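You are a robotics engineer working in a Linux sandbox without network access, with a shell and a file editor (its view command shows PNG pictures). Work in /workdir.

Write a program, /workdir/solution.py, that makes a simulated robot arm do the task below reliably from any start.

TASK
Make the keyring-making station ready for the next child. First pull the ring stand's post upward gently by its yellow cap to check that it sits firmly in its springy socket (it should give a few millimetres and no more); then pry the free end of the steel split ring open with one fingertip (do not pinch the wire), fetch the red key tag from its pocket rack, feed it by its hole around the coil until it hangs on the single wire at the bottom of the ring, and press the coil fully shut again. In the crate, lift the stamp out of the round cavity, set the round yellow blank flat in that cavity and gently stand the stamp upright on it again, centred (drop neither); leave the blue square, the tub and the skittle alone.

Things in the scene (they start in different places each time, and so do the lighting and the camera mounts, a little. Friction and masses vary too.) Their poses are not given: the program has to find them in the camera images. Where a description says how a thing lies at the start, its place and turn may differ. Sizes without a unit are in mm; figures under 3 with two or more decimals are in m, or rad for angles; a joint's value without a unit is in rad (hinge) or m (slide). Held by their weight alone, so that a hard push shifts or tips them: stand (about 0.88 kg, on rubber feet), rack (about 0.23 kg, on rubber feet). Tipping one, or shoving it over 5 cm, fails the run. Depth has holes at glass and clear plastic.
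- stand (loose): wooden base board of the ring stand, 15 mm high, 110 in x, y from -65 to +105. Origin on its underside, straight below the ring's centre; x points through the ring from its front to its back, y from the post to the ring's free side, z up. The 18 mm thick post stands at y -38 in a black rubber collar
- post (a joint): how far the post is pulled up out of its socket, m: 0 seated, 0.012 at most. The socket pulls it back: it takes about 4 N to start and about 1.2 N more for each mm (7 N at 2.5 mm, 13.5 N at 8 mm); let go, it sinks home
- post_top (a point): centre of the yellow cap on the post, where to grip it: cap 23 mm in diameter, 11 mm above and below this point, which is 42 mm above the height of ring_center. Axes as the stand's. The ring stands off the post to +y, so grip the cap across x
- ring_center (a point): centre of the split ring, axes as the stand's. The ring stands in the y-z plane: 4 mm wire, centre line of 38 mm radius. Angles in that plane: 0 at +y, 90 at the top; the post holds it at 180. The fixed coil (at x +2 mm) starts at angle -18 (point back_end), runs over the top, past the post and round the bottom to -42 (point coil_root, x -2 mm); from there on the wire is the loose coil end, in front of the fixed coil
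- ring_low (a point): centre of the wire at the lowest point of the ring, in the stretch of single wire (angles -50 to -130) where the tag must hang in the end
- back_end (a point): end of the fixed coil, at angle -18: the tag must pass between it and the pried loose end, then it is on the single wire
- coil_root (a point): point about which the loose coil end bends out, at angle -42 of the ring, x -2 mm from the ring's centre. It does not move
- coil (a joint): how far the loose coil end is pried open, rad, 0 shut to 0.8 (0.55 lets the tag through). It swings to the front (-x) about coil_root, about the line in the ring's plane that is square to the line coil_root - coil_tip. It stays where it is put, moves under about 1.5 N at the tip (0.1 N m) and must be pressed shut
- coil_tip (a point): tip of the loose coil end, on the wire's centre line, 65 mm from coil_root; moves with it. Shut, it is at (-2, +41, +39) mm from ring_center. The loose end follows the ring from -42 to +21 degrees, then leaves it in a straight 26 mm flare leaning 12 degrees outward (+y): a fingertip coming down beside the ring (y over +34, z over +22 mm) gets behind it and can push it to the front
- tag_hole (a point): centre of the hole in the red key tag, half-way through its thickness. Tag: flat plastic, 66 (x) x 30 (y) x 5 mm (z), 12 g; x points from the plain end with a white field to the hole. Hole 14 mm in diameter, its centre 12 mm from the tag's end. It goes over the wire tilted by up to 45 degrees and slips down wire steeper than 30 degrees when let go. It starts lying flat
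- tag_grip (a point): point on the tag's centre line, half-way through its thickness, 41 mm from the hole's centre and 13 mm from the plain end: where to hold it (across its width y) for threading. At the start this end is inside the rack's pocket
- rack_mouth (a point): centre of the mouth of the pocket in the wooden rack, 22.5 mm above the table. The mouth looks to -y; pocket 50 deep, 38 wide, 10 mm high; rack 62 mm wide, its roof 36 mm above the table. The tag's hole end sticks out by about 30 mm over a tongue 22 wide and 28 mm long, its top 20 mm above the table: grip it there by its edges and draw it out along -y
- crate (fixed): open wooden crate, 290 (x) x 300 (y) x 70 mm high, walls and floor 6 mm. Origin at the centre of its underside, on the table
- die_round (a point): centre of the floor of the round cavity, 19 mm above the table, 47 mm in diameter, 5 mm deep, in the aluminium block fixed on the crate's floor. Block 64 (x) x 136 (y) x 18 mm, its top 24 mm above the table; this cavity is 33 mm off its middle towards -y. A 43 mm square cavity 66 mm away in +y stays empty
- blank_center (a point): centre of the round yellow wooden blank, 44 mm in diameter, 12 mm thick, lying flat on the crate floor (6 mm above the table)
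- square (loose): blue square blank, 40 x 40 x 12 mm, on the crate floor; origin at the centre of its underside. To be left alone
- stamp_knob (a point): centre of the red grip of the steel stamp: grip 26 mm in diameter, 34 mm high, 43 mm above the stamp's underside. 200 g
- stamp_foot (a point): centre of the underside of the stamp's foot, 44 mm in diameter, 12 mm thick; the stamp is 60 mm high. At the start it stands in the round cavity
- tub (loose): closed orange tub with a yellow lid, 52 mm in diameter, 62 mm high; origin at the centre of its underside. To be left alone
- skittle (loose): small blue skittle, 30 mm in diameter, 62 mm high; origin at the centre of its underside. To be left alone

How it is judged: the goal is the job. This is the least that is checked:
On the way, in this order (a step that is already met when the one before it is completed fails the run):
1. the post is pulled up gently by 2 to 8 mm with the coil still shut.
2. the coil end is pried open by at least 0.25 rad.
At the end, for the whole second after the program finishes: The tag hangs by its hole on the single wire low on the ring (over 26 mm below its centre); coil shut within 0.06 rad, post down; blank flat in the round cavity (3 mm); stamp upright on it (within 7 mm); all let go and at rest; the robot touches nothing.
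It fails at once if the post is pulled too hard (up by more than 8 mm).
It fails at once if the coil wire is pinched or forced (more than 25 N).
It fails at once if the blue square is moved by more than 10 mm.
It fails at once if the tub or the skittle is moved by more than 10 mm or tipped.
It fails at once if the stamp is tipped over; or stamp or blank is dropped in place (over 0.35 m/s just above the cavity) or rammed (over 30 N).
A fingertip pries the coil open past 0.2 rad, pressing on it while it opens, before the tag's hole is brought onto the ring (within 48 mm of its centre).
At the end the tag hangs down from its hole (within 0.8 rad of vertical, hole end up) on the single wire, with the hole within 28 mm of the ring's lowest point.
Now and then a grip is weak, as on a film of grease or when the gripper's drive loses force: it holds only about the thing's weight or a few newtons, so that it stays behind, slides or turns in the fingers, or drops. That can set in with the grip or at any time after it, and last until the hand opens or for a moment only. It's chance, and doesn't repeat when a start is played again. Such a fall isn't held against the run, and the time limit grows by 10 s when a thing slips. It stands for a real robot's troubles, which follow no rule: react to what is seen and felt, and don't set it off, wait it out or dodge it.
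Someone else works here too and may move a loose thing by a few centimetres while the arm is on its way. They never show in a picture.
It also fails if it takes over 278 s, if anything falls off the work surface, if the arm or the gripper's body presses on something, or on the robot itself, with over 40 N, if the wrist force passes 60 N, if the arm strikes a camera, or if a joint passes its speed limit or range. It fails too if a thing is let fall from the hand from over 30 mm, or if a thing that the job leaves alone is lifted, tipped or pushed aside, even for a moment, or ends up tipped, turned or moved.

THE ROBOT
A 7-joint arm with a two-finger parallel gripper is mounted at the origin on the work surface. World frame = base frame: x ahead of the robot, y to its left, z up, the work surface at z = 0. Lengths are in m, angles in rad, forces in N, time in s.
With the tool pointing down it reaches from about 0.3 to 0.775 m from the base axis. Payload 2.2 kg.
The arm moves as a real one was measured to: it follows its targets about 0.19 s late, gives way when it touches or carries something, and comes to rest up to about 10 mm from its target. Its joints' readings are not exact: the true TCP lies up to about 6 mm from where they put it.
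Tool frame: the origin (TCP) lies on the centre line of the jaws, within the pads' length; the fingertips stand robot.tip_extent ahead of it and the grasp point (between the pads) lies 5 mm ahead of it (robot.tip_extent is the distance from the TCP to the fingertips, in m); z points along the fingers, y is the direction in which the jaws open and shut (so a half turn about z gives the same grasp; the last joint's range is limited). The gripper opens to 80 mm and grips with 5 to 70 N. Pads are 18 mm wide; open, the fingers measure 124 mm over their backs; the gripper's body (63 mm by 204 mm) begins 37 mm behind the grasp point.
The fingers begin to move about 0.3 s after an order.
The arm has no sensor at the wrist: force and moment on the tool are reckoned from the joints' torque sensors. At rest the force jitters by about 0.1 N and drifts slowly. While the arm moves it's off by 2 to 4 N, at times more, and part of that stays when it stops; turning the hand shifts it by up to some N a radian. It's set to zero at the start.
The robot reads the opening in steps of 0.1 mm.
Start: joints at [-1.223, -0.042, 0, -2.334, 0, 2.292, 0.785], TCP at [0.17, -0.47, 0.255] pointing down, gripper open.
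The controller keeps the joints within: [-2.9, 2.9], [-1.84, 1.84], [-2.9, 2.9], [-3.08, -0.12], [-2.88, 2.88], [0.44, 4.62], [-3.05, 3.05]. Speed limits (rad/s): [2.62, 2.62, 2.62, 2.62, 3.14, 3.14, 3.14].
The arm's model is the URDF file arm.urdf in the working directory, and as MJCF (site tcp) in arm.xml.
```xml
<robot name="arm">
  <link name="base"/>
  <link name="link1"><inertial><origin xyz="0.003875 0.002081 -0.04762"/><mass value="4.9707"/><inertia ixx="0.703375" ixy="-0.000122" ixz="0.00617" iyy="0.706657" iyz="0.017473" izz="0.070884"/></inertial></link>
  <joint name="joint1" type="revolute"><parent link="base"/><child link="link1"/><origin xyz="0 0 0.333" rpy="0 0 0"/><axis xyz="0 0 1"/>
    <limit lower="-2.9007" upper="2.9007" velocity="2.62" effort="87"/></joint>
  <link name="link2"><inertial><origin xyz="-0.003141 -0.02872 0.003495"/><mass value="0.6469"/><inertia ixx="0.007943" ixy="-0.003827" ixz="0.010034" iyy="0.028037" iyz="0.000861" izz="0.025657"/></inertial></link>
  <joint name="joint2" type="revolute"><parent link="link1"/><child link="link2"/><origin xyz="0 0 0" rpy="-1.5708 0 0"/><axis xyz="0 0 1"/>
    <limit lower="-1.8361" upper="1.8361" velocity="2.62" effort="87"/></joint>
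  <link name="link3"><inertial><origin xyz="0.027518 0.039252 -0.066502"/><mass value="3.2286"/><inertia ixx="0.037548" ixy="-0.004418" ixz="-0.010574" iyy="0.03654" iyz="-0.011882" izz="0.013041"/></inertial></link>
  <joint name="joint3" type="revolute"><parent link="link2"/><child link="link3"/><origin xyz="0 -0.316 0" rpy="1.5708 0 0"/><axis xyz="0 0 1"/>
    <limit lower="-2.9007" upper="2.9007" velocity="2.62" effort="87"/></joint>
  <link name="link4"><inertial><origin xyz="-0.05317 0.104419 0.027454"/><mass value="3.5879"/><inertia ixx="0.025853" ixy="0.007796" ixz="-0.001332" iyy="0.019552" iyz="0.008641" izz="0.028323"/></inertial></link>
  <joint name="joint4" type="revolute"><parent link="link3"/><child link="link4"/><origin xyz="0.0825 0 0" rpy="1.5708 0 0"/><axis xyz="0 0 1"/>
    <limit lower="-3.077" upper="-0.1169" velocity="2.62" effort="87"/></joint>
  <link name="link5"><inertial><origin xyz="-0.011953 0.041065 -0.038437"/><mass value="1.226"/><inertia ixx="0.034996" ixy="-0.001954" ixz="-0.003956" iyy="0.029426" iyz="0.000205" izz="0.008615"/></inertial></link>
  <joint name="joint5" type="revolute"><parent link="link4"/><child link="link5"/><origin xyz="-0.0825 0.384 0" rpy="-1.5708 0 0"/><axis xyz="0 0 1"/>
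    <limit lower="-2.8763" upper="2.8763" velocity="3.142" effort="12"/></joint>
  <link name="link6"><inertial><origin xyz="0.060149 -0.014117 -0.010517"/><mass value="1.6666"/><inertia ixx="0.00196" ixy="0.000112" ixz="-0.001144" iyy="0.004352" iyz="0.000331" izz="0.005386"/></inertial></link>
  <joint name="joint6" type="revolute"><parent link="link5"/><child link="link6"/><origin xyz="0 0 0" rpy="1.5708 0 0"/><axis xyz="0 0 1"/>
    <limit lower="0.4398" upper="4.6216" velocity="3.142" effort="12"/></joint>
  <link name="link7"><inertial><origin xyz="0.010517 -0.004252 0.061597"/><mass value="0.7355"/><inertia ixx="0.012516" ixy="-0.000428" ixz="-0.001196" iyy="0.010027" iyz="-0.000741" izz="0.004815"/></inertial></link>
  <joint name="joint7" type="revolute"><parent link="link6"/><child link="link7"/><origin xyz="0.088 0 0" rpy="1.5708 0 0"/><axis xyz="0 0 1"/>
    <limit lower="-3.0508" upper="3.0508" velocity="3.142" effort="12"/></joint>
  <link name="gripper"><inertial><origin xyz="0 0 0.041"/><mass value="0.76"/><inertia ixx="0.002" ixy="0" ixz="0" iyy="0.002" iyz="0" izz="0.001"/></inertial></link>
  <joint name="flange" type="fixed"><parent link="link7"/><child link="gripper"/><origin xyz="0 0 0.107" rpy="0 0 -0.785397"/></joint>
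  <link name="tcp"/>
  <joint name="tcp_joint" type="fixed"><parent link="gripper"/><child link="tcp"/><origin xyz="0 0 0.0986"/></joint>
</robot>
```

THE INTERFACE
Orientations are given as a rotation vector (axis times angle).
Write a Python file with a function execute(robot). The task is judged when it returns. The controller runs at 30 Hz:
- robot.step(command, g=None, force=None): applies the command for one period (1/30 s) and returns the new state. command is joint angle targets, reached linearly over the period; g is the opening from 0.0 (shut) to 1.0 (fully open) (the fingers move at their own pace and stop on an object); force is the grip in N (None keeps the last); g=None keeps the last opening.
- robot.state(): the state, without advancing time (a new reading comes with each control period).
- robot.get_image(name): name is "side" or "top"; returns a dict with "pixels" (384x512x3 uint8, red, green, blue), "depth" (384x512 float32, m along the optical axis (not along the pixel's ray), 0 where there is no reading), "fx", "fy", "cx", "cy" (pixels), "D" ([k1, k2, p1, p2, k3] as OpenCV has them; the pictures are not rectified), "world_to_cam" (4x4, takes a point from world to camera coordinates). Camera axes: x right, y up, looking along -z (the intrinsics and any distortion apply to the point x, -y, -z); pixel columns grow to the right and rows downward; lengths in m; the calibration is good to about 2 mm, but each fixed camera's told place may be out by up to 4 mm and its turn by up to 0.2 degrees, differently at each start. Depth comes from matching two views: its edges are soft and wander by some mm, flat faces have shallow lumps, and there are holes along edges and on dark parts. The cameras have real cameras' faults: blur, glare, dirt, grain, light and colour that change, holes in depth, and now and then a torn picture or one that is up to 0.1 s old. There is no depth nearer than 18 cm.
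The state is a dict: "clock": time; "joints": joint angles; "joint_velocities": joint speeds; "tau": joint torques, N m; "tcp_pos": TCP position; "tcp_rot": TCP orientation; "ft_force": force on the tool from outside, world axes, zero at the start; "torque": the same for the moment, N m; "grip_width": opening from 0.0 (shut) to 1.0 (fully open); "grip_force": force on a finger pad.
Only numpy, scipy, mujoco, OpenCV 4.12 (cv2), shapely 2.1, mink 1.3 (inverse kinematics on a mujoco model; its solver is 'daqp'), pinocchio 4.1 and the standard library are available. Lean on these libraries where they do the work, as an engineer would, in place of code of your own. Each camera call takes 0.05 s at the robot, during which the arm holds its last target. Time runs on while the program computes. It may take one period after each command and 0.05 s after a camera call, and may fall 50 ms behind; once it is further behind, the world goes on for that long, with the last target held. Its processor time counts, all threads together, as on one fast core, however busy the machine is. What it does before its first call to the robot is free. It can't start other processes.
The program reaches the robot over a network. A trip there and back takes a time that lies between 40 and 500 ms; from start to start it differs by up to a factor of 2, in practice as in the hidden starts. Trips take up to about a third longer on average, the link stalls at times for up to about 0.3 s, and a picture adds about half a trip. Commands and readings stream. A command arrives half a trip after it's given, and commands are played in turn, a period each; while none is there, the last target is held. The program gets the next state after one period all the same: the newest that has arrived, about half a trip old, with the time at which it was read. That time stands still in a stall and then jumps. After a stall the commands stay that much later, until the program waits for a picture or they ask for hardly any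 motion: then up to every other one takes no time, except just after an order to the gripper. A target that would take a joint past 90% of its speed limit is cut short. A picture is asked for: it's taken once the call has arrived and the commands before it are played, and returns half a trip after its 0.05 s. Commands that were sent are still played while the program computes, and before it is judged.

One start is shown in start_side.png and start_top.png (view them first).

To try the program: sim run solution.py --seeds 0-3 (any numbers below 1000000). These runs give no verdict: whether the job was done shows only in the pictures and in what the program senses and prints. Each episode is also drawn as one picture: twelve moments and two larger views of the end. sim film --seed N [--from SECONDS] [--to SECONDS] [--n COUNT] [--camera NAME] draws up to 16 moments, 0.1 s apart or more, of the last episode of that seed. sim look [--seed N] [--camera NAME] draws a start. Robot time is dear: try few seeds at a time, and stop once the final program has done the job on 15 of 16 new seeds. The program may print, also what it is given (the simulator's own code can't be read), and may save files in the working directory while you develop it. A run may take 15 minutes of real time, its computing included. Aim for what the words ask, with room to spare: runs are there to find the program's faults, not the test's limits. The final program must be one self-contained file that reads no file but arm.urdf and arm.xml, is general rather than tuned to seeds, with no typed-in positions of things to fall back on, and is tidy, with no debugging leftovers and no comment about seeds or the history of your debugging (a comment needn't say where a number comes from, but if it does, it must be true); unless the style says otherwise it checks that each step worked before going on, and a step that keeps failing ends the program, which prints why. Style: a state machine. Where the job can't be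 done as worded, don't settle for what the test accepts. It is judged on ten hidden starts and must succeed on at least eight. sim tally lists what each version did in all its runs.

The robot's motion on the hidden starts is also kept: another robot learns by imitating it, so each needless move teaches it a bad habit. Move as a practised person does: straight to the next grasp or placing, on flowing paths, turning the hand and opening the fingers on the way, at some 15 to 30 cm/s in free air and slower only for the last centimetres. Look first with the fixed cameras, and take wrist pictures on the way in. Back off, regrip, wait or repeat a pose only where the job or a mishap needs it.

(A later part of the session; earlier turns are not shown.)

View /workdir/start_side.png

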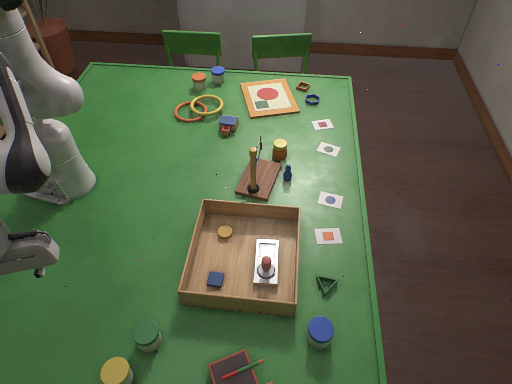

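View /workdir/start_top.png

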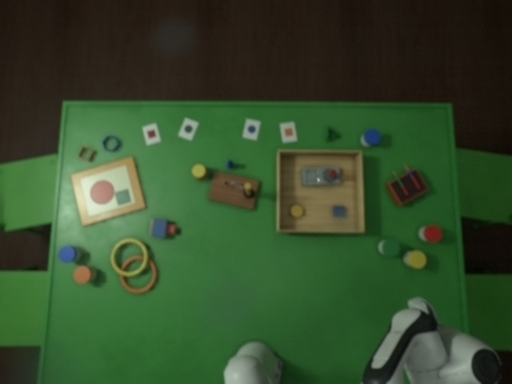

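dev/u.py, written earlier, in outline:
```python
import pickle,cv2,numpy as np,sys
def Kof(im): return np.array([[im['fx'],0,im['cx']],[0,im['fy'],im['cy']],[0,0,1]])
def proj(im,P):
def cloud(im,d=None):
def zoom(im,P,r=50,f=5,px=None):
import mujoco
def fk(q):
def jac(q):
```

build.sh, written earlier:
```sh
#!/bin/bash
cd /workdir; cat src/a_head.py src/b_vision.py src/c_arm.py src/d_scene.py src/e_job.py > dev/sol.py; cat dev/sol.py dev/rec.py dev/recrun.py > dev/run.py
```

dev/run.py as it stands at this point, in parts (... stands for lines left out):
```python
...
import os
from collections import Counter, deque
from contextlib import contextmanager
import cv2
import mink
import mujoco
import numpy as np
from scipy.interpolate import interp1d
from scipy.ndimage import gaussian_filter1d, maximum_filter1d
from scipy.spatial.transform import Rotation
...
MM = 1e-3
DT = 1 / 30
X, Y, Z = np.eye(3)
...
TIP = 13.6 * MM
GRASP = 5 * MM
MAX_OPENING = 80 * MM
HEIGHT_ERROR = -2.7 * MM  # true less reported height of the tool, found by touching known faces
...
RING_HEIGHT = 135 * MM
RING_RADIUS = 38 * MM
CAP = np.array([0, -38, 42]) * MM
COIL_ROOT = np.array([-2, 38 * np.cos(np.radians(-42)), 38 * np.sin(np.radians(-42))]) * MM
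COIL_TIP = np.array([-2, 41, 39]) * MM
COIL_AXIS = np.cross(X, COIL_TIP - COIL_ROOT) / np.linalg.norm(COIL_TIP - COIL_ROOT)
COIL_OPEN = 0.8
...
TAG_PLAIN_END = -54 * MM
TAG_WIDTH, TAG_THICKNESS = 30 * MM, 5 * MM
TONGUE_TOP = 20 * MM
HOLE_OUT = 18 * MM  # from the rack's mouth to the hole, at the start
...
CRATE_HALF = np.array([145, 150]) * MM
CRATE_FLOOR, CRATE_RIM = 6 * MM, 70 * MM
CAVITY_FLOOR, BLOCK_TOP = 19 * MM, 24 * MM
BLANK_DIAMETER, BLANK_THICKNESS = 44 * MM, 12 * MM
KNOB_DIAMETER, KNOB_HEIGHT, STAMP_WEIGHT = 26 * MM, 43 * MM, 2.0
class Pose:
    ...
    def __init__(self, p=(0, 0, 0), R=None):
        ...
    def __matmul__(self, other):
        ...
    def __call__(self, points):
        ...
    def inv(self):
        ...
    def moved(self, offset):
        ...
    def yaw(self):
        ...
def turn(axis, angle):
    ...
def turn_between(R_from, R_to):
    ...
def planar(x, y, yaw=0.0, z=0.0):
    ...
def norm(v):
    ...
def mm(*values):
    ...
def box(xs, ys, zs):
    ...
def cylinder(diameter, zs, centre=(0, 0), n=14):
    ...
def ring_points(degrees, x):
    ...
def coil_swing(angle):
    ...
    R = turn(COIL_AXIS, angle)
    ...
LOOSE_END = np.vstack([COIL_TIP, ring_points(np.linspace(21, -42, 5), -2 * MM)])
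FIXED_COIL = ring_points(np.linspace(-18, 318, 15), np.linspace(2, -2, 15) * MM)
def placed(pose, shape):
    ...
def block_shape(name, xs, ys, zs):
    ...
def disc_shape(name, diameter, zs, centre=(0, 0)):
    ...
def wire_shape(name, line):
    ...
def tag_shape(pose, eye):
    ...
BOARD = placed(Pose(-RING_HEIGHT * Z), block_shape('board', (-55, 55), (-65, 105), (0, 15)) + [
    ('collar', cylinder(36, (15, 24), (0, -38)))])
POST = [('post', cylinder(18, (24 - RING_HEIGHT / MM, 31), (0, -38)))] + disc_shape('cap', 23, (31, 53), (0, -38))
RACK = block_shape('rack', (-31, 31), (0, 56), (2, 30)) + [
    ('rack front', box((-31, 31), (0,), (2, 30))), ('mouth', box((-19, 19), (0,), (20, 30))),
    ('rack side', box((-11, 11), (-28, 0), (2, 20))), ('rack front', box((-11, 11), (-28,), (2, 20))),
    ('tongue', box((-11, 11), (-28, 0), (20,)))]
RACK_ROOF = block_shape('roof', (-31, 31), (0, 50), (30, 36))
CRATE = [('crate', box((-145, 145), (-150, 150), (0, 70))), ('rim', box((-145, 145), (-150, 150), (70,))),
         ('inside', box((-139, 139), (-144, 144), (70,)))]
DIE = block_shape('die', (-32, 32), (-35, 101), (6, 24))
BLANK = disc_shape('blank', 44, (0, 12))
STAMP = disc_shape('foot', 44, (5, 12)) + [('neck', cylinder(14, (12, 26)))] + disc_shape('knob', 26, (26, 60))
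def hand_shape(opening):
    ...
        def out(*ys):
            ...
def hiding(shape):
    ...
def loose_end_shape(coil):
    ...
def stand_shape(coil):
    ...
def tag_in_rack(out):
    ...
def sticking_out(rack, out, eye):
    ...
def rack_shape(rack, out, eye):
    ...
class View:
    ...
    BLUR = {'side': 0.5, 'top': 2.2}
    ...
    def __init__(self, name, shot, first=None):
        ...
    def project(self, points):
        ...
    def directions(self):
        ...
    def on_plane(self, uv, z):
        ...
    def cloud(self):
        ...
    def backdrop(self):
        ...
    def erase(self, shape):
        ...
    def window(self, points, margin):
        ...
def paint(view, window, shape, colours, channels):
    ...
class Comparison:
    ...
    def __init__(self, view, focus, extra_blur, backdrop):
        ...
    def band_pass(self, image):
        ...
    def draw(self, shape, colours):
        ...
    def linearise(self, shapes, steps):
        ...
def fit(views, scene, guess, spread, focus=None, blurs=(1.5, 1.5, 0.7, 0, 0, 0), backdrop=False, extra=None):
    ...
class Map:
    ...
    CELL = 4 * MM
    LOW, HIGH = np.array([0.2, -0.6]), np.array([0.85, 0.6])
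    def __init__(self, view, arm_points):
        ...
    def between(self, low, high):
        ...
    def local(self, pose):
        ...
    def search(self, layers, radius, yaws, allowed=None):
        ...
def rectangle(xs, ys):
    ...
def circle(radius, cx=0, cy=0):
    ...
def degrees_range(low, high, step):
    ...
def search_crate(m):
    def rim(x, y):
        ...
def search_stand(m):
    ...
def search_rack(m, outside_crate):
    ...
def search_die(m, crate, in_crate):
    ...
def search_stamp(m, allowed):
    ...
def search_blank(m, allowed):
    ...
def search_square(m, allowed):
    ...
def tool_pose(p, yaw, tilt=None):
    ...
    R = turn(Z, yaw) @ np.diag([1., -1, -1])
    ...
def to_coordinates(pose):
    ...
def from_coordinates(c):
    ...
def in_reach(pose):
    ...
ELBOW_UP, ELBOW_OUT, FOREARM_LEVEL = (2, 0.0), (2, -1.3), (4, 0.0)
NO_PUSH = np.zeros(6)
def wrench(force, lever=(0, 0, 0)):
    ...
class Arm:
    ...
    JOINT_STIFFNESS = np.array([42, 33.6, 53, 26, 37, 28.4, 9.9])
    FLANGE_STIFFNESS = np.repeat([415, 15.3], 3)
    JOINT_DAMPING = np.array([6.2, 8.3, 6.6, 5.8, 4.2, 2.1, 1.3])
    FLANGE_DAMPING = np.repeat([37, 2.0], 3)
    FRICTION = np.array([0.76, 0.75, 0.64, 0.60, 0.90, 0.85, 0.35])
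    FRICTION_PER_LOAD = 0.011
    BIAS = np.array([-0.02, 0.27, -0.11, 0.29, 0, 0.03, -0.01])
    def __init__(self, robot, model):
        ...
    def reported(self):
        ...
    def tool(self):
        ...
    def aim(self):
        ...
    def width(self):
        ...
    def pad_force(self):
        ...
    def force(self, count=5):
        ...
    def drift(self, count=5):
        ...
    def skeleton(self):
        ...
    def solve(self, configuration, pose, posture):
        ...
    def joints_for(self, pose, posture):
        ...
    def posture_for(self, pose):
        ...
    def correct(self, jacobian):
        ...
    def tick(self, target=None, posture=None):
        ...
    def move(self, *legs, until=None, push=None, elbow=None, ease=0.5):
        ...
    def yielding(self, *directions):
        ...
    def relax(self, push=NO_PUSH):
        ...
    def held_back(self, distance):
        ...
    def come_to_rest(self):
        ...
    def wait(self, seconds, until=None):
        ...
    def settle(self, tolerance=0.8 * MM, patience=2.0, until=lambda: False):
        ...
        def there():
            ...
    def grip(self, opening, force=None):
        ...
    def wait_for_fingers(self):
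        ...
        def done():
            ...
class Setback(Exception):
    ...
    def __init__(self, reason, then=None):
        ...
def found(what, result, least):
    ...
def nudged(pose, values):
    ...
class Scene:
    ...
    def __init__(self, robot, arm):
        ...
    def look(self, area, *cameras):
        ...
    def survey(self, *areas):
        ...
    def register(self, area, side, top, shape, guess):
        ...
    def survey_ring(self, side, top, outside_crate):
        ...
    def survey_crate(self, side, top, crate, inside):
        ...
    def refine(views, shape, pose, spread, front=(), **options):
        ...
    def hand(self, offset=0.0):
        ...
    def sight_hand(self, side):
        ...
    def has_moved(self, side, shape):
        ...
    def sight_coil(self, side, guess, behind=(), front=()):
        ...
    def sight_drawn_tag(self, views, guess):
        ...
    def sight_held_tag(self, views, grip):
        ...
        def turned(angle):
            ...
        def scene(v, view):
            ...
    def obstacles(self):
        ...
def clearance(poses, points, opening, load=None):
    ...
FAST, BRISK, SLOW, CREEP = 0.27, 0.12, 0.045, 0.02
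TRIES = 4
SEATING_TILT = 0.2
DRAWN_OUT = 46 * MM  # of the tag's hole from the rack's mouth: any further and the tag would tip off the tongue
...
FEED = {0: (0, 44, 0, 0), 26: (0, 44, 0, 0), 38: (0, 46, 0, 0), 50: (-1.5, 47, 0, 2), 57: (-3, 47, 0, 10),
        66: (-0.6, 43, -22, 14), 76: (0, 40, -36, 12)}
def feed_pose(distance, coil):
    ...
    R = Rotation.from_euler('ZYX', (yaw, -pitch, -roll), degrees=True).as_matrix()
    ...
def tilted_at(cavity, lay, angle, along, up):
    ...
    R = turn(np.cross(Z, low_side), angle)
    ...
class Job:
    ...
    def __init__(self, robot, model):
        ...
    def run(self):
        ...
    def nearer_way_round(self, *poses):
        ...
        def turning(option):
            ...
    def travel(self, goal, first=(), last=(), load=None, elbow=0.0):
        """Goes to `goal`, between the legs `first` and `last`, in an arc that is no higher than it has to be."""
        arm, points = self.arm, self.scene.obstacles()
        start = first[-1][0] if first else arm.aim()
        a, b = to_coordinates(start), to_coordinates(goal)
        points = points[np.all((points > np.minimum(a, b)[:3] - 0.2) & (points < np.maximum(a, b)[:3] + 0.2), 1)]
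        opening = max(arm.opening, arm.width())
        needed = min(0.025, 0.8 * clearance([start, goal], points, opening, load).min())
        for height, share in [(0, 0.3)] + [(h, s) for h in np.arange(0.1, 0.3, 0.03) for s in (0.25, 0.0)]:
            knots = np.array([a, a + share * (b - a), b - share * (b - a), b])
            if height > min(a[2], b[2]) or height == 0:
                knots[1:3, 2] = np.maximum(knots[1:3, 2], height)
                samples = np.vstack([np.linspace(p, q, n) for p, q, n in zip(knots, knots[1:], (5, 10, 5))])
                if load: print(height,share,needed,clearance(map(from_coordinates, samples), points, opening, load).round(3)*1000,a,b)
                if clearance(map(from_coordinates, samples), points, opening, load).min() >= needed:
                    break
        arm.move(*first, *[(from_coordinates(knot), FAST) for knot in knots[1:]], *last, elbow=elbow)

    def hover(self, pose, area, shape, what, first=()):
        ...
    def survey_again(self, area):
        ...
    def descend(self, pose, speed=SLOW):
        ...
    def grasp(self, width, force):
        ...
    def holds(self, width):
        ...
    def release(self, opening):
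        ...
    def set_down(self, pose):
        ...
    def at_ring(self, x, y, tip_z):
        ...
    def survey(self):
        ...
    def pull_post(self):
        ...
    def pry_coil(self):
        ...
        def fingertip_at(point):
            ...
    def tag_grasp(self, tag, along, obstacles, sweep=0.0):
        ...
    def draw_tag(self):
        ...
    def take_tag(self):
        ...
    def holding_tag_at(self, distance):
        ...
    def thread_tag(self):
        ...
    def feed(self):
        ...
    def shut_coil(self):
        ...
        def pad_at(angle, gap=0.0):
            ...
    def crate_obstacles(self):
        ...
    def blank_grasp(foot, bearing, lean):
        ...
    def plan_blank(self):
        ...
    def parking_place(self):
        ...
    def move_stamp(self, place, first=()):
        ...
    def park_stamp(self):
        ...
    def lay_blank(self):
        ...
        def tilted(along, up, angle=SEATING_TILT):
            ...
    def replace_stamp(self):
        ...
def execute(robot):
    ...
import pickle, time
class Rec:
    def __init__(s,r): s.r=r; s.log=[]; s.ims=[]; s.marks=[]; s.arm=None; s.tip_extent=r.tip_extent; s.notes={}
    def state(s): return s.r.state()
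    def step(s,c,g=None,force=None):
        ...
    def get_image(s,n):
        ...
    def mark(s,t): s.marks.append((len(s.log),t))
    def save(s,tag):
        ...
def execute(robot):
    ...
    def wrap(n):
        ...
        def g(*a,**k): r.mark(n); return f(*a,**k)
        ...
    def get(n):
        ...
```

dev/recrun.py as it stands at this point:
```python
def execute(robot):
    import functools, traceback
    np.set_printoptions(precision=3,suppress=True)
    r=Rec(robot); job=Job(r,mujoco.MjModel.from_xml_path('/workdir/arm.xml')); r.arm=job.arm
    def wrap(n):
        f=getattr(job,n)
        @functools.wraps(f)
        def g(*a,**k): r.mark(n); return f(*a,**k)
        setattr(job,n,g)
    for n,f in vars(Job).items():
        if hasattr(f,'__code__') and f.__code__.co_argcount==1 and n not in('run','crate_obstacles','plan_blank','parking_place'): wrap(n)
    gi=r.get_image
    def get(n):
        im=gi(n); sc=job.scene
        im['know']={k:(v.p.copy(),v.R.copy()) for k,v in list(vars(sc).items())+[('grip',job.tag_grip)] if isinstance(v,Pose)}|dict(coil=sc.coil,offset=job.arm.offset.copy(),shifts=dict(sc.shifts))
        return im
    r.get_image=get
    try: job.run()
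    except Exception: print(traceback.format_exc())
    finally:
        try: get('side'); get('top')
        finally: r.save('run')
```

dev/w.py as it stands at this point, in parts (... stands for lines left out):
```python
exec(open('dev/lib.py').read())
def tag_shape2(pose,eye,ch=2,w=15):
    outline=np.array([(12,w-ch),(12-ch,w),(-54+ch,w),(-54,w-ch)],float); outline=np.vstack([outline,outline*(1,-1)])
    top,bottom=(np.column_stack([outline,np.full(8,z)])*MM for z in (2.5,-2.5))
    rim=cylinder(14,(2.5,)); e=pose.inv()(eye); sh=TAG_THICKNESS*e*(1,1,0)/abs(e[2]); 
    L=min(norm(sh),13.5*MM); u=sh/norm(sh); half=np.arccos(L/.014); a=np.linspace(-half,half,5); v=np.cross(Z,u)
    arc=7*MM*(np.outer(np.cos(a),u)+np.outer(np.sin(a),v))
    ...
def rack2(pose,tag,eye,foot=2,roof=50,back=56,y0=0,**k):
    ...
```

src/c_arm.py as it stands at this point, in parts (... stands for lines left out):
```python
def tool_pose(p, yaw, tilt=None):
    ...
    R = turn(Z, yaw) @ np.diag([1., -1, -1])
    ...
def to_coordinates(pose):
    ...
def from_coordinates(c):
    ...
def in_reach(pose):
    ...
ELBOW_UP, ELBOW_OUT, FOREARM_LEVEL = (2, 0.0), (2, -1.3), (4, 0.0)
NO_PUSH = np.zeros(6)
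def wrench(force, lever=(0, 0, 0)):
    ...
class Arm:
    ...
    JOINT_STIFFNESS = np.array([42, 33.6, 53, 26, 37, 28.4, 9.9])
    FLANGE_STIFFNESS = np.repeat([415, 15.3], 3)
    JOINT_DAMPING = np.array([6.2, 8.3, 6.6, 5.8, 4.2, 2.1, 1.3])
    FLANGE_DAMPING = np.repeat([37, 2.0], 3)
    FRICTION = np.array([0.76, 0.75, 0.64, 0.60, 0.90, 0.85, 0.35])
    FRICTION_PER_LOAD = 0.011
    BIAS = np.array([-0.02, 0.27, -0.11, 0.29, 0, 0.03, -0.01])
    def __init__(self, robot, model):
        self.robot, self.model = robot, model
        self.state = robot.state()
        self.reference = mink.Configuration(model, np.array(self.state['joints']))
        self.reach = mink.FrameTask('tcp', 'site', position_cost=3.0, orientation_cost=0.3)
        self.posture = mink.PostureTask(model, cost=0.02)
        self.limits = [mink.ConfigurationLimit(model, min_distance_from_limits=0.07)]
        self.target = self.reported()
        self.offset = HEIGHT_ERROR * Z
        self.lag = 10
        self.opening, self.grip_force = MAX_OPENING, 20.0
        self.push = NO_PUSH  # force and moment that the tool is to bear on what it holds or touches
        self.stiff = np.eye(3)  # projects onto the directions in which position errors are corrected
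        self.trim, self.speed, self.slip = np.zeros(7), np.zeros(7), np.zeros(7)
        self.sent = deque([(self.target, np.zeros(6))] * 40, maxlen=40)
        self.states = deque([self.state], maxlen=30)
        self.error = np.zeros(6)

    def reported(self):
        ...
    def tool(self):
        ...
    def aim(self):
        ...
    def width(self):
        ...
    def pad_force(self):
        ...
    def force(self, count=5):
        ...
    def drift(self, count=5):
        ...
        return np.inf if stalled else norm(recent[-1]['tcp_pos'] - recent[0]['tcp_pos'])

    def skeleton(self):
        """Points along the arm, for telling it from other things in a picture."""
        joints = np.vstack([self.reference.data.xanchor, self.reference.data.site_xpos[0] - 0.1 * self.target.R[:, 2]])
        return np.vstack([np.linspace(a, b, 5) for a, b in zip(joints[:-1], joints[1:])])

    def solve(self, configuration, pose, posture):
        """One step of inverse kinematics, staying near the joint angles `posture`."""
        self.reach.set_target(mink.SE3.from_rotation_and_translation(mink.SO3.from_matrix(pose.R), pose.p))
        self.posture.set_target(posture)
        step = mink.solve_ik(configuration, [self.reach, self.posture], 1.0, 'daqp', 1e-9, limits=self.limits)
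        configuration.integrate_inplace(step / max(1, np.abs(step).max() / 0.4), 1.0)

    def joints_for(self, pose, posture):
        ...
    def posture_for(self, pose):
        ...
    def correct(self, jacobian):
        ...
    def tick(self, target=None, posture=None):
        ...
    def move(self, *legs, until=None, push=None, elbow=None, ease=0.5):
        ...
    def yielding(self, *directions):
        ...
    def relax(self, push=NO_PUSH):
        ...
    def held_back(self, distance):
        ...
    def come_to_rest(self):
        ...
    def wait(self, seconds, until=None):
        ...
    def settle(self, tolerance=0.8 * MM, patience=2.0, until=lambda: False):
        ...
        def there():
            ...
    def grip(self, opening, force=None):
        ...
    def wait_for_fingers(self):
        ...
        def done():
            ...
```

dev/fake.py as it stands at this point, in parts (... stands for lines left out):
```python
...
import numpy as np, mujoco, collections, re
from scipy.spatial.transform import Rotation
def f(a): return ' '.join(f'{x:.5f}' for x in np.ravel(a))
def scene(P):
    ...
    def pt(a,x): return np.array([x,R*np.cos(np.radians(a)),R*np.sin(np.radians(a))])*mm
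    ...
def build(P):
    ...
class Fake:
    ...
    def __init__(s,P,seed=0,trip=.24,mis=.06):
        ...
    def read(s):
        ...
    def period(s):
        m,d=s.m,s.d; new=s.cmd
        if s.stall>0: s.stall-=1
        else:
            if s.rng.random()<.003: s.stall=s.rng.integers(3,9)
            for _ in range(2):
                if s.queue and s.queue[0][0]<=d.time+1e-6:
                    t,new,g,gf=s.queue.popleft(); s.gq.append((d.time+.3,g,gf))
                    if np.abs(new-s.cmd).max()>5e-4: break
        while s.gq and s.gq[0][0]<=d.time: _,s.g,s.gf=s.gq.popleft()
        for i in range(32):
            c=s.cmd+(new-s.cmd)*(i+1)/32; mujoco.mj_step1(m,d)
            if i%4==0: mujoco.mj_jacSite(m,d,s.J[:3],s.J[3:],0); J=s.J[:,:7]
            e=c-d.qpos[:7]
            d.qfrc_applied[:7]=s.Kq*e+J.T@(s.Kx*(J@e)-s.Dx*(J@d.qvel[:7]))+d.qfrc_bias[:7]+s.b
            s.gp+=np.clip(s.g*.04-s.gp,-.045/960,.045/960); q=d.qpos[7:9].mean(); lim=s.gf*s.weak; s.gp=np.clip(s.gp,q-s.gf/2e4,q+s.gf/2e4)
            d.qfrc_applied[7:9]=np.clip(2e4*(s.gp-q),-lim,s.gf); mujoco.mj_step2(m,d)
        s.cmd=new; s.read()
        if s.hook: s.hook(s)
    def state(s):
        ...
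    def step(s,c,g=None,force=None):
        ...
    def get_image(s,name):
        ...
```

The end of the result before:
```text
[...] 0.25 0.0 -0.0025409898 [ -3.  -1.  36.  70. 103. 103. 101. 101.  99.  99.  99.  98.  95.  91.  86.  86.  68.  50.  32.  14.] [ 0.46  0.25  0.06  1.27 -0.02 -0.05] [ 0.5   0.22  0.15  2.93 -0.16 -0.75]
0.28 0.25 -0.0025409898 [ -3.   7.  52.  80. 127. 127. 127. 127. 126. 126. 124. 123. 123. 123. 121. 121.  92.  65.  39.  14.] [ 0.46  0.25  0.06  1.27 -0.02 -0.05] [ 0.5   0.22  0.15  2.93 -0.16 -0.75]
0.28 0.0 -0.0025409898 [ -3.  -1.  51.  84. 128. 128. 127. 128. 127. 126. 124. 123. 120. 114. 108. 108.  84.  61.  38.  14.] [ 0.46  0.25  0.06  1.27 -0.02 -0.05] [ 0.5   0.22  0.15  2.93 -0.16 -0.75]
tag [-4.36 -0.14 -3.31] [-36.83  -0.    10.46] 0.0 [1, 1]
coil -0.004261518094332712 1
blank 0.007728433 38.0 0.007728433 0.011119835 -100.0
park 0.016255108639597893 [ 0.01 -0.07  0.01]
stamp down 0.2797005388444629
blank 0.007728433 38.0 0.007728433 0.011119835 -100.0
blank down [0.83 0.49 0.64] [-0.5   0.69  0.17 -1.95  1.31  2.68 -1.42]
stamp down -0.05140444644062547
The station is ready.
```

```bash
cd /workdir; export OMP_NUM_THREADS=1 OPENBLAS_NUM_THREADS=1; python - <<'E'
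exec(open('dev/ed.py').read())
between(J,"        needed = min(0.025","    def hover",'''        at_start, at_goal = clearance([start, goal], points, opening, load) - 2 * MM
        arcs = []
        for height, share in [(0, 0.3)] + [(h, s) for h in np.arange(0.1, 0.27, 0.02) if h > min(a[2], b[2]) for s in (0.25, 0)]:
            knots = np.array([a, a + share * (b - a), b - share * (b - a), b])
            knots[1:3, 2] = np.maximum(knots[1:3, 2], height)
            samples = np.vstack([np.linspace(p, q, n) for p, q, n in zip(knots, knots[1:], (5, 10, 5))])
            gone, to_go = (np.linalg.norm(samples[:, :3] - end[:3], axis=1) for end in (a, b))
            needed = np.minimum(np.minimum(at_start + 0.15 * gone, at_goal + 0.15 * to_go), 0.025)
            arcs.append((np.min(clearance(map(from_coordinates, samples), points, opening, load) - needed), knots))
            if arcs[-1][0] > 0:
                break
        _, knots = max(arcs, key=lambda arc: arc[0])
        arm.move(*first, *[(from_coordinates(knot), FAST) for knot in knots[1:]], *last, posture=posture)

''')
E
python dev/tf.py 0 12 1 | cut -c1-250
cat > dev/probe.py <<'E'

def _feed(self):
    arm=self.arm; sc=self.scene
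    def probe(d):
        base=self.holding_tag_at(d); T=sc.stand@feed_pose(d,sc.coil); arm.settle(); out=[]
        sc.look('ring','side','top')
        with arm.yielding(X,Y,Z):
            for ax in (T.R[:,0],T.R[:,1]):
                for s in (-1,1):
                    arm.robot.mark(f'p{s}')
                    arm.move((base.moved(s*.011*ax),.012),until=lambda:arm.error[:3]@ax*s>.0022,ease=.2); arm.wait(.4)
                    out.append(((arm.tool().p-base.p)@ax*1e3,(arm.aim().p-base.p)@ax*1e3))
                arm.move((base,.02)); arm.wait(.3)
        print('probe',d,np.round(out,1).tolist())
    arm.move(*[(self.holding_tag_at(d), 0.03) for d in np.arange(-4, 41, 4)], ease=0.3)
    probe(40)
    arm.move(*[(self.holding_tag_at(d), CREEP) for d in np.arange(44, 77, 4)], ease=0.3)
    arm.settle(); sc.look('ring','side','top')
Job.feed=_feed
E
dev/build.sh; cat dev/run.py dev/probe.py > dev/run_probe.py; sed -i "s/not in('run',/not in('run','nearer_way_round',/" dev/recrun.py
```

```text
== 0 OK t=78 {'post': 3.54, 'coil': 0.79, 'tilt': 0.51, 'q7': 1.73, 'qv': 1.3, 'q4': 2.64, 'q3': 1.23, 'q5': 0.77, 'q6': 3.64} tag [ -0.33   0.95 -42.6 ] coil -0.000 moved [ 0.89 -1.87]
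   {'fR-ring': 62.7, 'fL-ring': 60.7, 'coil-fL': 2.0, 'ring-tag': 1.0, 'coil-fR': 4.3, 'blank-die': 14.3, 'blank-stamp': 10.8}
== 1 OK t=87 {'post': 3.29, 'coil': 0.79, 'tilt': 0.72, 'q7': 1.94, 'qv': 1.27, 'q4': 2.54, 'q3': 1.21, 'q5': 0.67, 'q6': 3.56} tag [ -0.9    1.92 -42.84] coil -0.000 moved [ 2.62 -1.35]
   {'fR-ring': 62.7, 'fL-ring': 61.1, 'coil-fL': 1.9, 'ring-tag': 0.3, 'coil-fR': 3.8, 'blank-die': 13.0, 'blank-stamp': 9.1}
== 2 OK t=78 {'post': 2.72, 'coil': 0.78, 'tilt': 0.71, 'q7': 2.11, 'qv': 1.3, 'q4': 2.65, 'q3': 1.21, 'q5': 1.31, 'q6': 3.45} tag [ -1.72   2.94 -42.65] coil -0.001 moved [-0.89 -1.37]
   {'fR-ring': 62.3, 'fL-ring': 60.6, 'coil-fL': 2.0, 'ring-tag': 0.9, 'coil-fR': 3.4, 'blank-die': 9.6, 'blank-stamp': 9.4}
== 3 OK t=84 {'post': 2.41, 'coil': 0.74, 'tilt': 1.62, 'q7': 1.14, 'qv': 1.29, 'q4': 2.6, 'q3': 1.27, 'q5': 0.77, 'q6': 3.96} tag [ -0.95   2.77 -42.67] coil -0.000 moved [-1.51 -0.63]
   {'fR-ring': 62.3, 'fL-ring': 60.6, 'coil-fL': 2.1, 'ring-tag': 3.3, 'coil-fR': 3.7, 'blank-die': 10.3, 'blank-stamp': 10.2}
== 4 FAIL ['blank', 'stamp'] t=70 {'post': 3.2, 'coil': 0.79, 'tilt': 0.11, 'q7': 2.06, 'qv': 1.42, 'q4': 2.66, 'q3': 1.53, 'q5': 2.77, 'q6': 4.55} tag [ -3.5   -1.39 -42.51] coil -0.001 moved [-0.68 -0.96]
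   {'fL-ring': 60.6, 'fR-ring': 60.7, 'coil-fL': 1.9, 'ring-tag': 0.2, 'coil-fR': 4.4}
The post gives 3.4 mm at about 8 N.
coil 0.7797744406902324 1
out 0.046375972595223844 1
tag [ 1.55 -2.29  1.49] [-32.6   -0.    10.23] 0.0 [1, 1]
coil 0.006223498459013867 1
blank 0.0079071075 29.999999999999996 0.0079071075 0.010184739 -95.0
park 0.020750267431139946 [ 0.02 -0.1   0.01]
54 s, park_stamp: a finger met something on the way down
blank 0.0079071075 29.999999999999996 0.0079071075 0.010184739 -95.0
park 0.020750267431139946 [ 0.02 -0.1   0.01]
59 s, park_stamp: a finger met something on the way down
blank 0.0079071075 29.999999999999996 0.0079071075 0.010184739 -95.0
park 0.020750267431139946 [ 0.02 -0.1   0.01]
64 s, park_stamp: a finger met something on the way down
blank 0.0079071075 29.999999999999996 0.0079071075 0.010184739 -95.0
park 0.020750267431139946 [ 0.02 -0.1   0.01]
69 s, park_stamp: a finger met something on the way down
Giving up: park_stamp has failed 4 times.
== 5 OK t=83 {'post': 3.31, 'coil': 0.8, 'tilt': 0.33, 'q7': 1.31, 'qv': 1.24, 'q4': 2.59, 'q3': 1.23, 'q5': 0.52, 'q6': 3.61} tag [  1.09  -1.57 -42.47] coil -0.001 moved [ 0.82 -2.27]
   {'fR-ring': 62.3, 'fL-ring': 60.4, 'coil-fL': 3.9, 'coil-tag': 0.5, 'ring-tag': 0.5, 'coil-fR': 3.5, 'blank-die': 11.3, 'blank-stamp': 11.2}
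== 6 OK t=81 {'post': 3.11, 'coil': 0.78, 'tilt': 0.26, 'q7': 1.73, 'qv': 1.3, 'q4': 2.64, 'q3': 1.23, 'q5': 0.77, 'q6': 3.63} tag [ -2.06   1.18 -42.7 ] coil -0.000 moved [-1.26 -1.65]
   {'fL-ring': 61.5, 'fR-ring': 61.2, 'coil-fL': 2.0, 'ring-tag': 1.4, 'coil-fR': 3.9, 'blank-die': 8.5, 'blank-stamp': 7.4}
== 7 OK t=79 {'post': 3.29, 'coil': 0.78, 'tilt': 0.94, 'q7': 2.04, 'qv': 1.28, 'q4': 2.55, 'q3': 1.21, 'q5': 0.71, 'q6': 3.57} tag [  0.26   0.08 -42.44] coil -0.000 moved [-1.25 -0.57]
   {'fL-ring': 60.6, 'fR-ring': 62.1, 'coil-fL': 1.9, 'ring-tag': 0.6, 'coil-fR': 4.1, 'blank-die': 13.4, 'blank-stamp': 10.2}
== 8 OK t=87 {'post': 2.89, 'coil': 0.77, 'tilt': 0.83, 'q7': 2.11, 'qv': 1.29, 'q4': 2.65, 'q3': 1.21, 'q5': 1.3, 'q6': 3.43} tag [  0.94   1.26 -42.38] coil -0.000 moved [ 0.08 -1.13]
   {'fL-ring': 60.1, 'fR-ring': 63.1, 'coil-fL': 2.1, 'ring-tag': 2.6, 'coil-fR': 4.0, 'blank-die': 10.5, 'blank-stamp': 10.4}
== 9 OK t=83 {'post': 3.32, 'coil': 0.78, 'tilt': 0.31, 'q7': 1.14, 'qv': 1.29, 'q4': 2.6, 'q3': 1.27, 'q5': 0.77, 'q6': 3.94} tag [ -2.     1.61 -42.89] coil -0.001 moved [0.79 0.51]
   {'fR-ring': 62.6, 'fL-ring': 60.1, 'coil-fL': 2.1, 'ring-tag': 1.1, 'coil-fR': 4.1, 'blank-die': 9.2, 'blank-stamp': 9.1}
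== 10 OK t=83 {'post': 3.02, 'coil': 0.79, 'tilt': 0.16, 'q7': 2.13, 'qv': 1.39, 'q4': 2.66, 'q3': 1.21, 'q5': 2.73, 'q6': 3.03} tag [ -1.48   1.74 -42.78] coil -0.001 moved [-0.39 -0.15]
   {'fL-ring': 61.3, 'fR-ring': 60.7, 'coil-fL': 1.9, 'ring-tag': 2.3, 'coil-fR': 3.1, 'blank-die': 11.0, 'blank-stamp': 10.9}
== 11 OK t=80 {'post': 2.44, 'coil': 0.77, 'tilt': 0.66, 'q7': 1.31, 'qv': 1.21, 'q4': 2.59, 'q3': 1.22, 'q5': 0.53, 'q6': 3.61} tag [ -4.03  -1.58 -42.36] coil -0.000 moved [-0.6  -1.24]
   {'fR-ring': 62.4, 'fL-ring': 60.8, 'coil-fL': 2.0, 'ring-tag': 0.7, 'coil-fR': 3.3, 'blank-die': 11.4, 'blank-stamp': 11.3}
```

```bash
cd /workdir; export OMP_NUM_THREADS=1 OPENBLAS_NUM_THREADS=1; cat > dev/w2.py <<'E'
exec(open('dev/lib.py').read())
from u import fk
grip=Pose(mm(-33,0,10.6),tool_pose((0,0,0),np.pi).R); rng=np.random.default_rng(0); a=Arm(Stub([]),MODEL)
def setq(q):
    a.reference.update(q); p,R=fk(q); a.target=Pose(p,R)
def stats(path):
    Q=path[:,6:]; dev=[(norm(fk(q)[0]-c[:3])*1e3,norm(turn_between(fk(q)[1],from_coordinates(c).R))) for c,q in zip(path[:,:6],Q)]
    return np.r_[len(Q)/30,np.max(dev,0),dev[-1],np.abs(np.diff(Q,2,axis=0)).max()*900,np.abs(Q[:,4]).max()]
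R=[]
for k in range(60):
    S=planar(rng.uniform(.51,.65),rng.uniform(.06,.18),rng.uniform(-.3,.3),RING_HEIGHT); P=lambda d:S@feed_pose(d,.78)@grip.inv()
    st=tool_pose((rng.uniform(.41,.52),rng.uniform(.24,.3),.06),np.pi/2+rng.uniform(-.35,.1)); setq(a.joints_for(st,ELBOW_UP)); a.offset=np.zeros(3)
    A,B=to_coordinates(st),to_coordinates(P(-18)); K=np.array([A+.25*(B-A),A+.75*(B-A),B]); K[:2,2]=np.maximum(K[:2,2],rng.choice([.14,.16,.18]))
    t=time.process_time(); p1=a.plan([(from_coordinates(c),FAST) for c in K],ELBOW_OUT,.5); t=time.process_time()-t; setq(p1[-1,6:])
    p2=a.plan([(P(d),.03 if d<45 else CREEP) for d in np.arange(-4,77,4)],None,.3); setq(p2[-1,6:])
    p3=a.plan([(P(76)@Pose(-.03*Z),SLOW),(tool_pose(S((-20,80,45)*np.array(MM)),S.yaw+np.pi/2),BRISK),(tool_pose(S((-20,40,35)*np.array(MM)),S.yaw+np.pi/2),BRISK)],ELBOW_UP,.5)
    R.append(np.r_[stats(p1),stats(p2),stats(p3)])
    if R[-1][6]>1.5 or R[-1][5]>8 or R[-1][12]>8: print(S.p,S.yaw,R[-1][:14],p1[-1,6:],a.joints_for(P(-18),ELBOW_OUT))
R=np.array(R); np.set_printoptions(precision=3); print(t,'T dpos drot endpos endrot acc q5'); print(R.mean(0).reshape(3,7)); print(R.max(0).reshape(3,7))
E
python dev/w2.py; python - <<'E'
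exec(open('dev/ed.py').read())
sub(C,"def solve(self, configuration, pose, posture):\n        \"\"\"One step of inverse kinematics, staying near the joint angles `posture`.\"\"\"","def solve(self, configuration, pose, near, pull=0.0):\n        \"\"\"One step of inverse kinematics, staying near the joint angles `near`; the more so with `pull`.\"\"\"")
sub(C,"        self.posture.set_target(posture)\n","        self.posture.set_target(near)\n        self.posture.set_cost(0.02 + pull)\n")
between(C,"            for _ in range(2):\n                self.solve(configuration, from_c","            joints.append",'''            near, pull = (joints[-1], 0) if posture is None else (joints[0] + point[6] * change, 0.12 * np.sin(np.pi * point[6]))
            for _ in range(2):
                self.solve(configuration, from_coordinates(point), near, pull)
''')
E
dev/build.sh; python dev/w2.py
```

```text
[0.6  0.09 0.14] -0.2754158856382832 [2.03 0.42 0.01 0.   0.   8.26 0.45 5.6  0.   0.   0.   0.   1.48 0.34] [ 1.56  0.72 -1.22 -2.55 -0.33  3.41 -1.1 ] [ 1.56  0.72 -1.22 -2.55 -0.33  3.41 -1.1 ]
[0.51 0.07 0.14] 0.1023746488161782 [2.53 0.81 0.01 0.   0.   8.88 0.44 5.6  0.   0.   0.   0.   1.71 0.42] [ 1.51  0.62 -1.28 -2.91 -0.42  3.95 -1.51] [ 1.51  0.62 -1.28 -2.91 -0.42  3.95 -1.51]
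[0.54 0.13 0.14] -0.2495907938505691 [2.3  0.44 0.01 0.   0.   9.38 0.29 5.6  0.   0.   0.   0.   1.53 0.16] [ 1.84  0.71 -1.26 -2.68 -0.07  3.37 -1.21] [ 1.84  0.71 -1.27 -2.68 -0.07  3.37 -1.21]
[0.52 0.11 0.14] -0.1808921732944468 [ 2.43  0.6   0.01  0.    0.   14.15  0.34  5.6   0.    0.    0.    0.    1.53  0.23] [ 1.85  0.65 -1.29 -2.82 -0.02  3.53 -1.36] [ 1.85  0.65 -1.29 -2.82 -0.02  3.53 -1.36]
[0.57 0.17 0.14] -6.251178741178975e-05 [2.13 0.43 0.01 0.   0.   8.08 0.46 5.6  0.   0.   0.   0.   1.52 0.43] [ 1.68  0.72 -1.25 -2.62 -0.43  3.59 -1.14] [ 1.68  0.72 -1.25 -2.62 -0.43  3.59 -1.14]
[0.53 0.11 0.14] 0.2459753769973782 [ 4.67 19.19  0.13  0.    0.   45.77  1.28  5.6   0.    0.    0.    0.    1.76  0.6 ] [ 1.45  0.71 -1.28 -2.83 -0.6   4.05 -1.45] [ 1.45  0.71 -1.28 -2.83 -0.6   4.05 -1.45]
[0.51 0.1  0.14] -0.25282197770061604 [ 5.8   7.17  0.03  0.    0.   35.49  0.75  5.6   0.    0.    0.    0.    1.57  0.27] [ 1.91  0.67 -1.29 -2.81  0.07  3.45 -1.34] [ 1.91  0.67 -1.29 -2.81  0.07  3.45 -1.34]
[0.53 0.14 0.14] 0.12877112199285162 [ 2.53  0.84  0.02  0.    0.   14.91  0.53  5.6   0.    0.    0.    0.    1.63  0.4 ] [ 1.65  0.66 -1.28 -2.82 -0.4   3.83 -1.38] [ 1.66  0.66 -1.28 -2.82 -0.4   3.83 -1.38]
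[0.58 0.11 0.14] 0.22651734352307765 [2.47 0.54 0.01 0.   0.   9.43 0.79 5.6  0.   0.   0.   0.   1.76 0.71] [ 1.38  0.82 -1.28 -2.66 -0.71  4.03 -1.27] [ 1.38  0.82 -1.28 -2.66 -0.71  4.03 -1.27]
[0.55 0.15 0.14] 0.042410871515699444 [2.43 0.57 0.01 0.   0.   9.77 0.48 5.6  0.   0.   0.   0.   1.56 0.39] [ 1.68  0.69 -1.27 -2.73 -0.39  3.69 -1.27] [ 1.68  0.69 -1.27 -2.73 -0.39  3.69 -1.27]
[0.54 0.13 0.14] -0.29271208433183243 [ 2.33  0.57  0.01  0.    0.   12.81  0.33  5.6   0.    0.    0.    0.    1.54  0.18] [ 1.85  0.72 -1.27 -2.67 -0.05  3.34 -1.2 ] [ 1.85  0.72 -1.27 -2.67 -0.05  3.34 -1.2 ]
[0.52 0.09 0.14] 0.044626828858759134 [ 2.63  0.89  0.01  0.    0.   24.35  0.5   5.6   0.    0.    0.    0.    1.64  0.35] [ 1.61  0.62 -1.28 -2.89 -0.33  3.84 -1.46] [ 1.61  0.62 -1.28 -2.89 -0.33  3.84 -1.46]
[0.53 0.13 0.14] 0.11772906366207397 [ 2.77  1.01  0.02  0.    0.   17.83  0.59  5.6   0.    0.    0.    0.    1.64  0.41] [ 1.63  0.66 -1.28 -2.82 -0.41  3.83 -1.39] [ 1.63  0.66 -1.28 -2.82 -0.41  3.83 -1.39]
[0.52 0.06 0.14] 0.04798210833845684 [ 6.17 45.04  0.19 10.2   0.1  53.09  2.37  5.83  0.02  0.    0.    0.    2.11  2.56] [ 1.66 -0.18 -1.57 -2.65 -2.37  2.88 -0.08] [ 1.51  0.62 -1.28 -2.9  -0.39  3.91 -1.49]
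0.01307891499999947 T dpos drot endpos endrot acc q5
[[2.421 1.537 0.016 0.17  0.002 8.251 0.656]
 [5.604 0.003 0.    0.    0.    1.639 0.588]
 [2.89  1.022 0.005 0.798 0.003 4.013 0.32 ]]
[[ 6.167 45.039  0.189 10.204  0.098 53.093  2.367]
 [ 5.833  0.018  0.     0.     0.     2.114  2.562]
 [ 3.933 54.363  0.169 47.9    0.154 44.755  1.704]]
[0.51 0.1  0.14] -0.25282197770061604 [ 2.43 15.06  0.16  0.    0.   14.04  0.13  5.6   0.    0.    0.    0.    1.57  0.27] [ 1.91  0.67 -1.29 -2.81  0.07  3.45 -1.34] [ 1.91  0.67 -1.29 -2.81  0.07  3.45 -1.34]
[0.54 0.13 0.14] -0.29271208433183243 [2.13 9.62 0.1  0.   0.   8.04 0.16 5.6  0.   0.   0.   0.   1.54 0.18] [ 1.85  0.72 -1.27 -2.67 -0.05  3.34 -1.2 ] [ 1.85  0.72 -1.27 -2.67 -0.05  3.34 -1.2 ]
[0.52 0.06 0.14] 0.04798210833845684 [ 2.4  11.55  0.17  0.    0.    9.01  0.39  5.6   0.    0.    0.    0.    1.68  0.4 ] [ 1.51  0.62 -1.28 -2.9  -0.39  3.91 -1.49] [ 1.51  0.62 -1.28 -2.9  -0.39  3.91 -1.49]
0.014302364999999817 T dpos drot endpos endrot acc q5
[[2.079 5.964 0.086 0.    0.    4.864 0.552]
 [5.6   0.003 0.    0.    0.    1.632 0.551]
 [2.853 2.984 0.058 0.    0.    3.156 0.258]]
[[ 2.433 15.06   0.169  0.     0.    14.042  0.964]
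 [ 5.6    0.004  0.     0.     0.     1.872  0.874]
 [ 3.1    8.642  0.147  0.     0.     4.922  0.567]]
```

```bash
cd /workdir; export OMP_NUM_THREADS=1 OPENBLAS_NUM_THREADS=1; sed -i 's/position_cost=3.0/position_cost=10.0/; s/0.12 \* np.sin(np.pi \* point\[6\])/0.1 * np.sin(np.pi * point[6])/' src/c_arm.py; dev/build.sh; python dev/w2.py | tail -7; python dev/tf.py 0 12 1 | grep -E "==" | cut -c1-200;  dev/build.sh; cat dev/run.py dev/probe.py > dev/run_probe.py; sim run dev/run_probe.py --seeds 0-2; sim tally | tail -2
```

```text
0.013838393999999532 T dpos drot endpos endrot acc q5
[[2.124 0.584 0.084 0.    0.    6.009 0.562]
 [5.6   0.    0.    0.    0.    1.632 0.552]
 [2.862 0.244 0.051 0.    0.    3.237 0.266]]
[[ 3.3    6.205  0.239  0.     0.    27.645  0.979]
 [ 5.6    0.     0.     0.     0.     1.872  0.874]
 [ 3.267  0.905  0.14   0.     0.     7.691  0.567]]
== 0 OK t=78 {'post': 3.35, 'coil': 0.79, 'tilt': 0.52, 'q7': 1.73, 'qv': 1.3, 'q4': 2.6, 'q3': 1.23, 'q5': 0.77, 'q6': 3.64} tag [ -1.68   3.09 -42.65] coil -0.000 moved [ 0.85 -3.5 ]
== 1 OK t=88 {'post': 3.25, 'coil': 0.77, 'tilt': 0.71, 'q7': 1.94, 'qv': 1.19, 'q4': 2.51, 'q3': 1.2, 'q5': 0.67, 'q6': 3.56} tag [ -2.64   1.99 -42.69] coil -0.000 moved [ 1.68 -1.98]
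== 2 OK t=78 {'post': 2.73, 'coil': 0.78, 'tilt': 0.74, 'q7': 2.11, 'qv': 1.15, 'q4': 2.6, 'q3': 1.21, 'q5': 1.31, 'q6': 3.45} tag [  1.76   0.66 -41.85] coil -0.000 moved [-0.83 -1.51]
== 3 OK t=83 {'post': 2.42, 'coil': 0.74, 'tilt': 1.46, 'q7': 1.16, 'qv': 1.17, 'q4': 2.6, 'q3': 1.27, 'q5': 0.75, 'q6': 3.95} tag [ -1.82   0.64 -42.72] coil -0.000 moved [-1.13 -1.  ]
== 4 OK t=80 {'post': 3.21, 'coil': 0.79, 'tilt': 0.09, 'q7': 2.14, 'qv': 1.37, 'q4': 2.82, 'q3': 1.45, 'q5': 0.68, 'q6': 3.84} tag [  1.15   1.29 -42.27] coil -0.001 moved [-0.67 -0.98]
== 5 OK t=84 {'post': 3.31, 'coil': 0.8, 'tilt': 0.33, 'q7': 1.31, 'qv': 1.2, 'q4': 2.55, 'q3': 1.23, 'q5': 0.52, 'q6': 3.61} tag [ -1.19   0.84 -42.73] coil -0.001 moved [ 0.81 -2.22]
== 6 OK t=81 {'post': 3.11, 'coil': 0.78, 'tilt': 0.26, 'q7': 1.72, 'qv': 1.29, 'q4': 2.6, 'q3': 1.23, 'q5': 0.77, 'q6': 3.67} tag [  1.64   1.26 -42.09] coil -0.001 moved [-1.24 -1.71]
== 7 OK t=80 {'post': 3.24, 'coil': 0.78, 'tilt': 1.21, 'q7': 2.04, 'qv': 1.2, 'q4': 2.51, 'q3': 1.21, 'q5': 0.71, 'q6': 3.58} tag [ -2.01   1.72 -42.71] coil -0.000 moved [-1.09 -1.32]
== 8 OK t=88 {'post': 2.89, 'coil': 0.76, 'tilt': 0.94, 'q7': 2.11, 'qv': 1.15, 'q4': 2.6, 'q3': 1.21, 'q5': 1.3, 'q6': 3.44} tag [ -2.36   0.41 -42.64] coil -0.001 moved [ 0.01 -1.37]
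== 9 OK t=82 {'post': 3.3, 'coil': 0.78, 'tilt': 0.32, 'q7': 1.14, 'qv': 1.2, 'q4': 2.61, 'q3': 1.27, 'q5': 0.75, 'q6': 3.96} tag [ -2.62   1.24 -42.83] coil -0.001 moved [0.85 0.34]
== 10 OK t=82 {'post': 3.02, 'coil': 0.79, 'tilt': 0.15, 'q7': 2.13, 'qv': 1.37, 'q4': 2.83, 'q3': 1.46, 'q5': 0.69, 'q6': 3.85} tag [ -0.36   4.14 -42.5 ] coil -0.001 moved [-0.36 -0.14]
== 11 OK t=80 {'post': 2.44, 'coil': 0.77, 'tilt': 0.74, 'q7': 1.31, 'qv': 1.18, 'q4': 2.55, 'q3': 1.22, 'q5': 0.53, 'q6': 3.61} tag [ -1.74  -1.55 -42.86] coil -0.000 moved [-0.7  -0.99]
seed 0: ran (101.1 s, 1.82 s of it while the program computed)
  peaks (forces smoothed over 0.04 s; joint_speed as a share of its limit): {'wrist_N': 8.02, 'joint_speed': 0.48}
  printed:
    The post gives 3.7 mm at about 8 N.
    coil 0.7520486606247008 0.12404652437640873
    out 0.05134438470169464 0.6728691146202821
    tag [ 3.461 -6.432  2.844] [-38.086   0.     10.591] -0.003980074355641069 [np.float64(0.32180560301166916), np.float64(0.5522485797065071)]
    probe 40 [[-10.6, -11.0], [5.2, 10.9], [-11.2, -11.0], [10.8, 11.0]]
    coil -0.011698972405642416 0.2189472809831826
    blank 0.007032089 46.0 0.007032089 0.0136221545 95.0
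    park 0.02083069458603859 [ 0.085 -0.11   0.006]
    stamp down 0.38567691632485773
    blank 0.007032089 46.0 0.007032089 0.0136221545 95.0
    blank down [ 2.709 -3.923 18.656] [ 0.261  0.936 -0.573 -2.171  0.16   3.649 -1.738]
    stamp down -0.24844421767464264
    The station is ready.
    saved /workdir/data/run_2_9817.pkl
seed 1: ran (97.75 s, 1.61 s of it while the program computed)
  peaks (forces smoothed over 0.04 s; joint_speed as a share of its limit): {'wrist_N': 7.79, 'joint_speed': 0.45}
  printed:
    The post gives 3.4 mm at about 8 N.
    coil 0.7618956763942476 0.5012103658745819
    out 0.046930105217434 0.7092264023296182
    tag [ 5.114 -0.638  2.219] [-33.288   0.      9.549] -0.03048489253475314 [np.float64(0.6387135626754465), np.float64(0.4940541504362028)]
    probe 40 [[-4.1, -11.0], [7.0, 11.0], [-5.6, -11.0], [5.9, 11.0]]
    coil -0.0032341934525250133 0.2850937342542511
    blank 0.0060379184 34.0 0.0060379184 0.009305374 -29.999999999999996
    park 0.01667770929634571 [-0.015  0.01   0.006]
    stamp down -0.3982820896482331
    blank 0.0060379184 34.0 0.0060379184 0.009305374 -29.999999999999996
    blank down [-0.523 -1.22   0.627] [-0.246  0.868 -0.033 -1.506 -0.284  1.847  0.384]
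    stamp down 0.5427824234652129
    The station is ready.
    saved /workdir/data/run_1_1020.pkl
seed 2: ran (97.44 s, 1.72 s of it while the program computed)
  peaks (forces smoothed over 0.04 s; joint_speed as a share of its limit): {'wrist_N': 8.74, 'joint_speed': 0.38}
  printed:
    The post gives 3.6 mm at about 8 N.
    coil 0.7313516466853919 0.15360672027354005
    out 0.043331438223736925 0.69522980683062
    tag [ 3.844 -2.543  4.917] [-29.451   0.     11.323] 0.021221357101360507 [np.float64(0.5274202602405309), np.float64(0.5875856562632713)]
    probe 40 [[-4.4, -11.0], [6.7, 11.0], [-6.3, -11.0], [5.0, 11.0]]
    coil -0.0011221817232412003 0.2373447015331177
    blank 0.0071434546 38.0 0.0071434546 0.009930286 95.0
    park 0.019362524330076285 [ 0.085 -0.1    0.006]
    stamp down 0.5308714075301992
    blank 0.0071434546 38.0 0.0071434546 0.009930286 95.0
    blank down [0.738 0.732 1.504] [ 0.032  0.879 -0.378 -1.967  0.061  3.406 -1.908]
    stamp down -6.430611788388426
    The station is ready.
    saved /workdir/data/run_3_3822.pkl
seed 0 drawn, picture: /workdir/pics/film_18_0.png
seed 1 drawn, picture: /workdir/pics/film_18_1.png
seed 2 drawn, picture: /workdir/pics/film_18_2.png
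3 run
version 8, dev/run_probe.py: 3 runs, on seeds 0-2; peak wrist force 9 N, highest fall 17 mm, largest shift of a thing to be left alone 0 mm
The program as it stands hasn't run.
```

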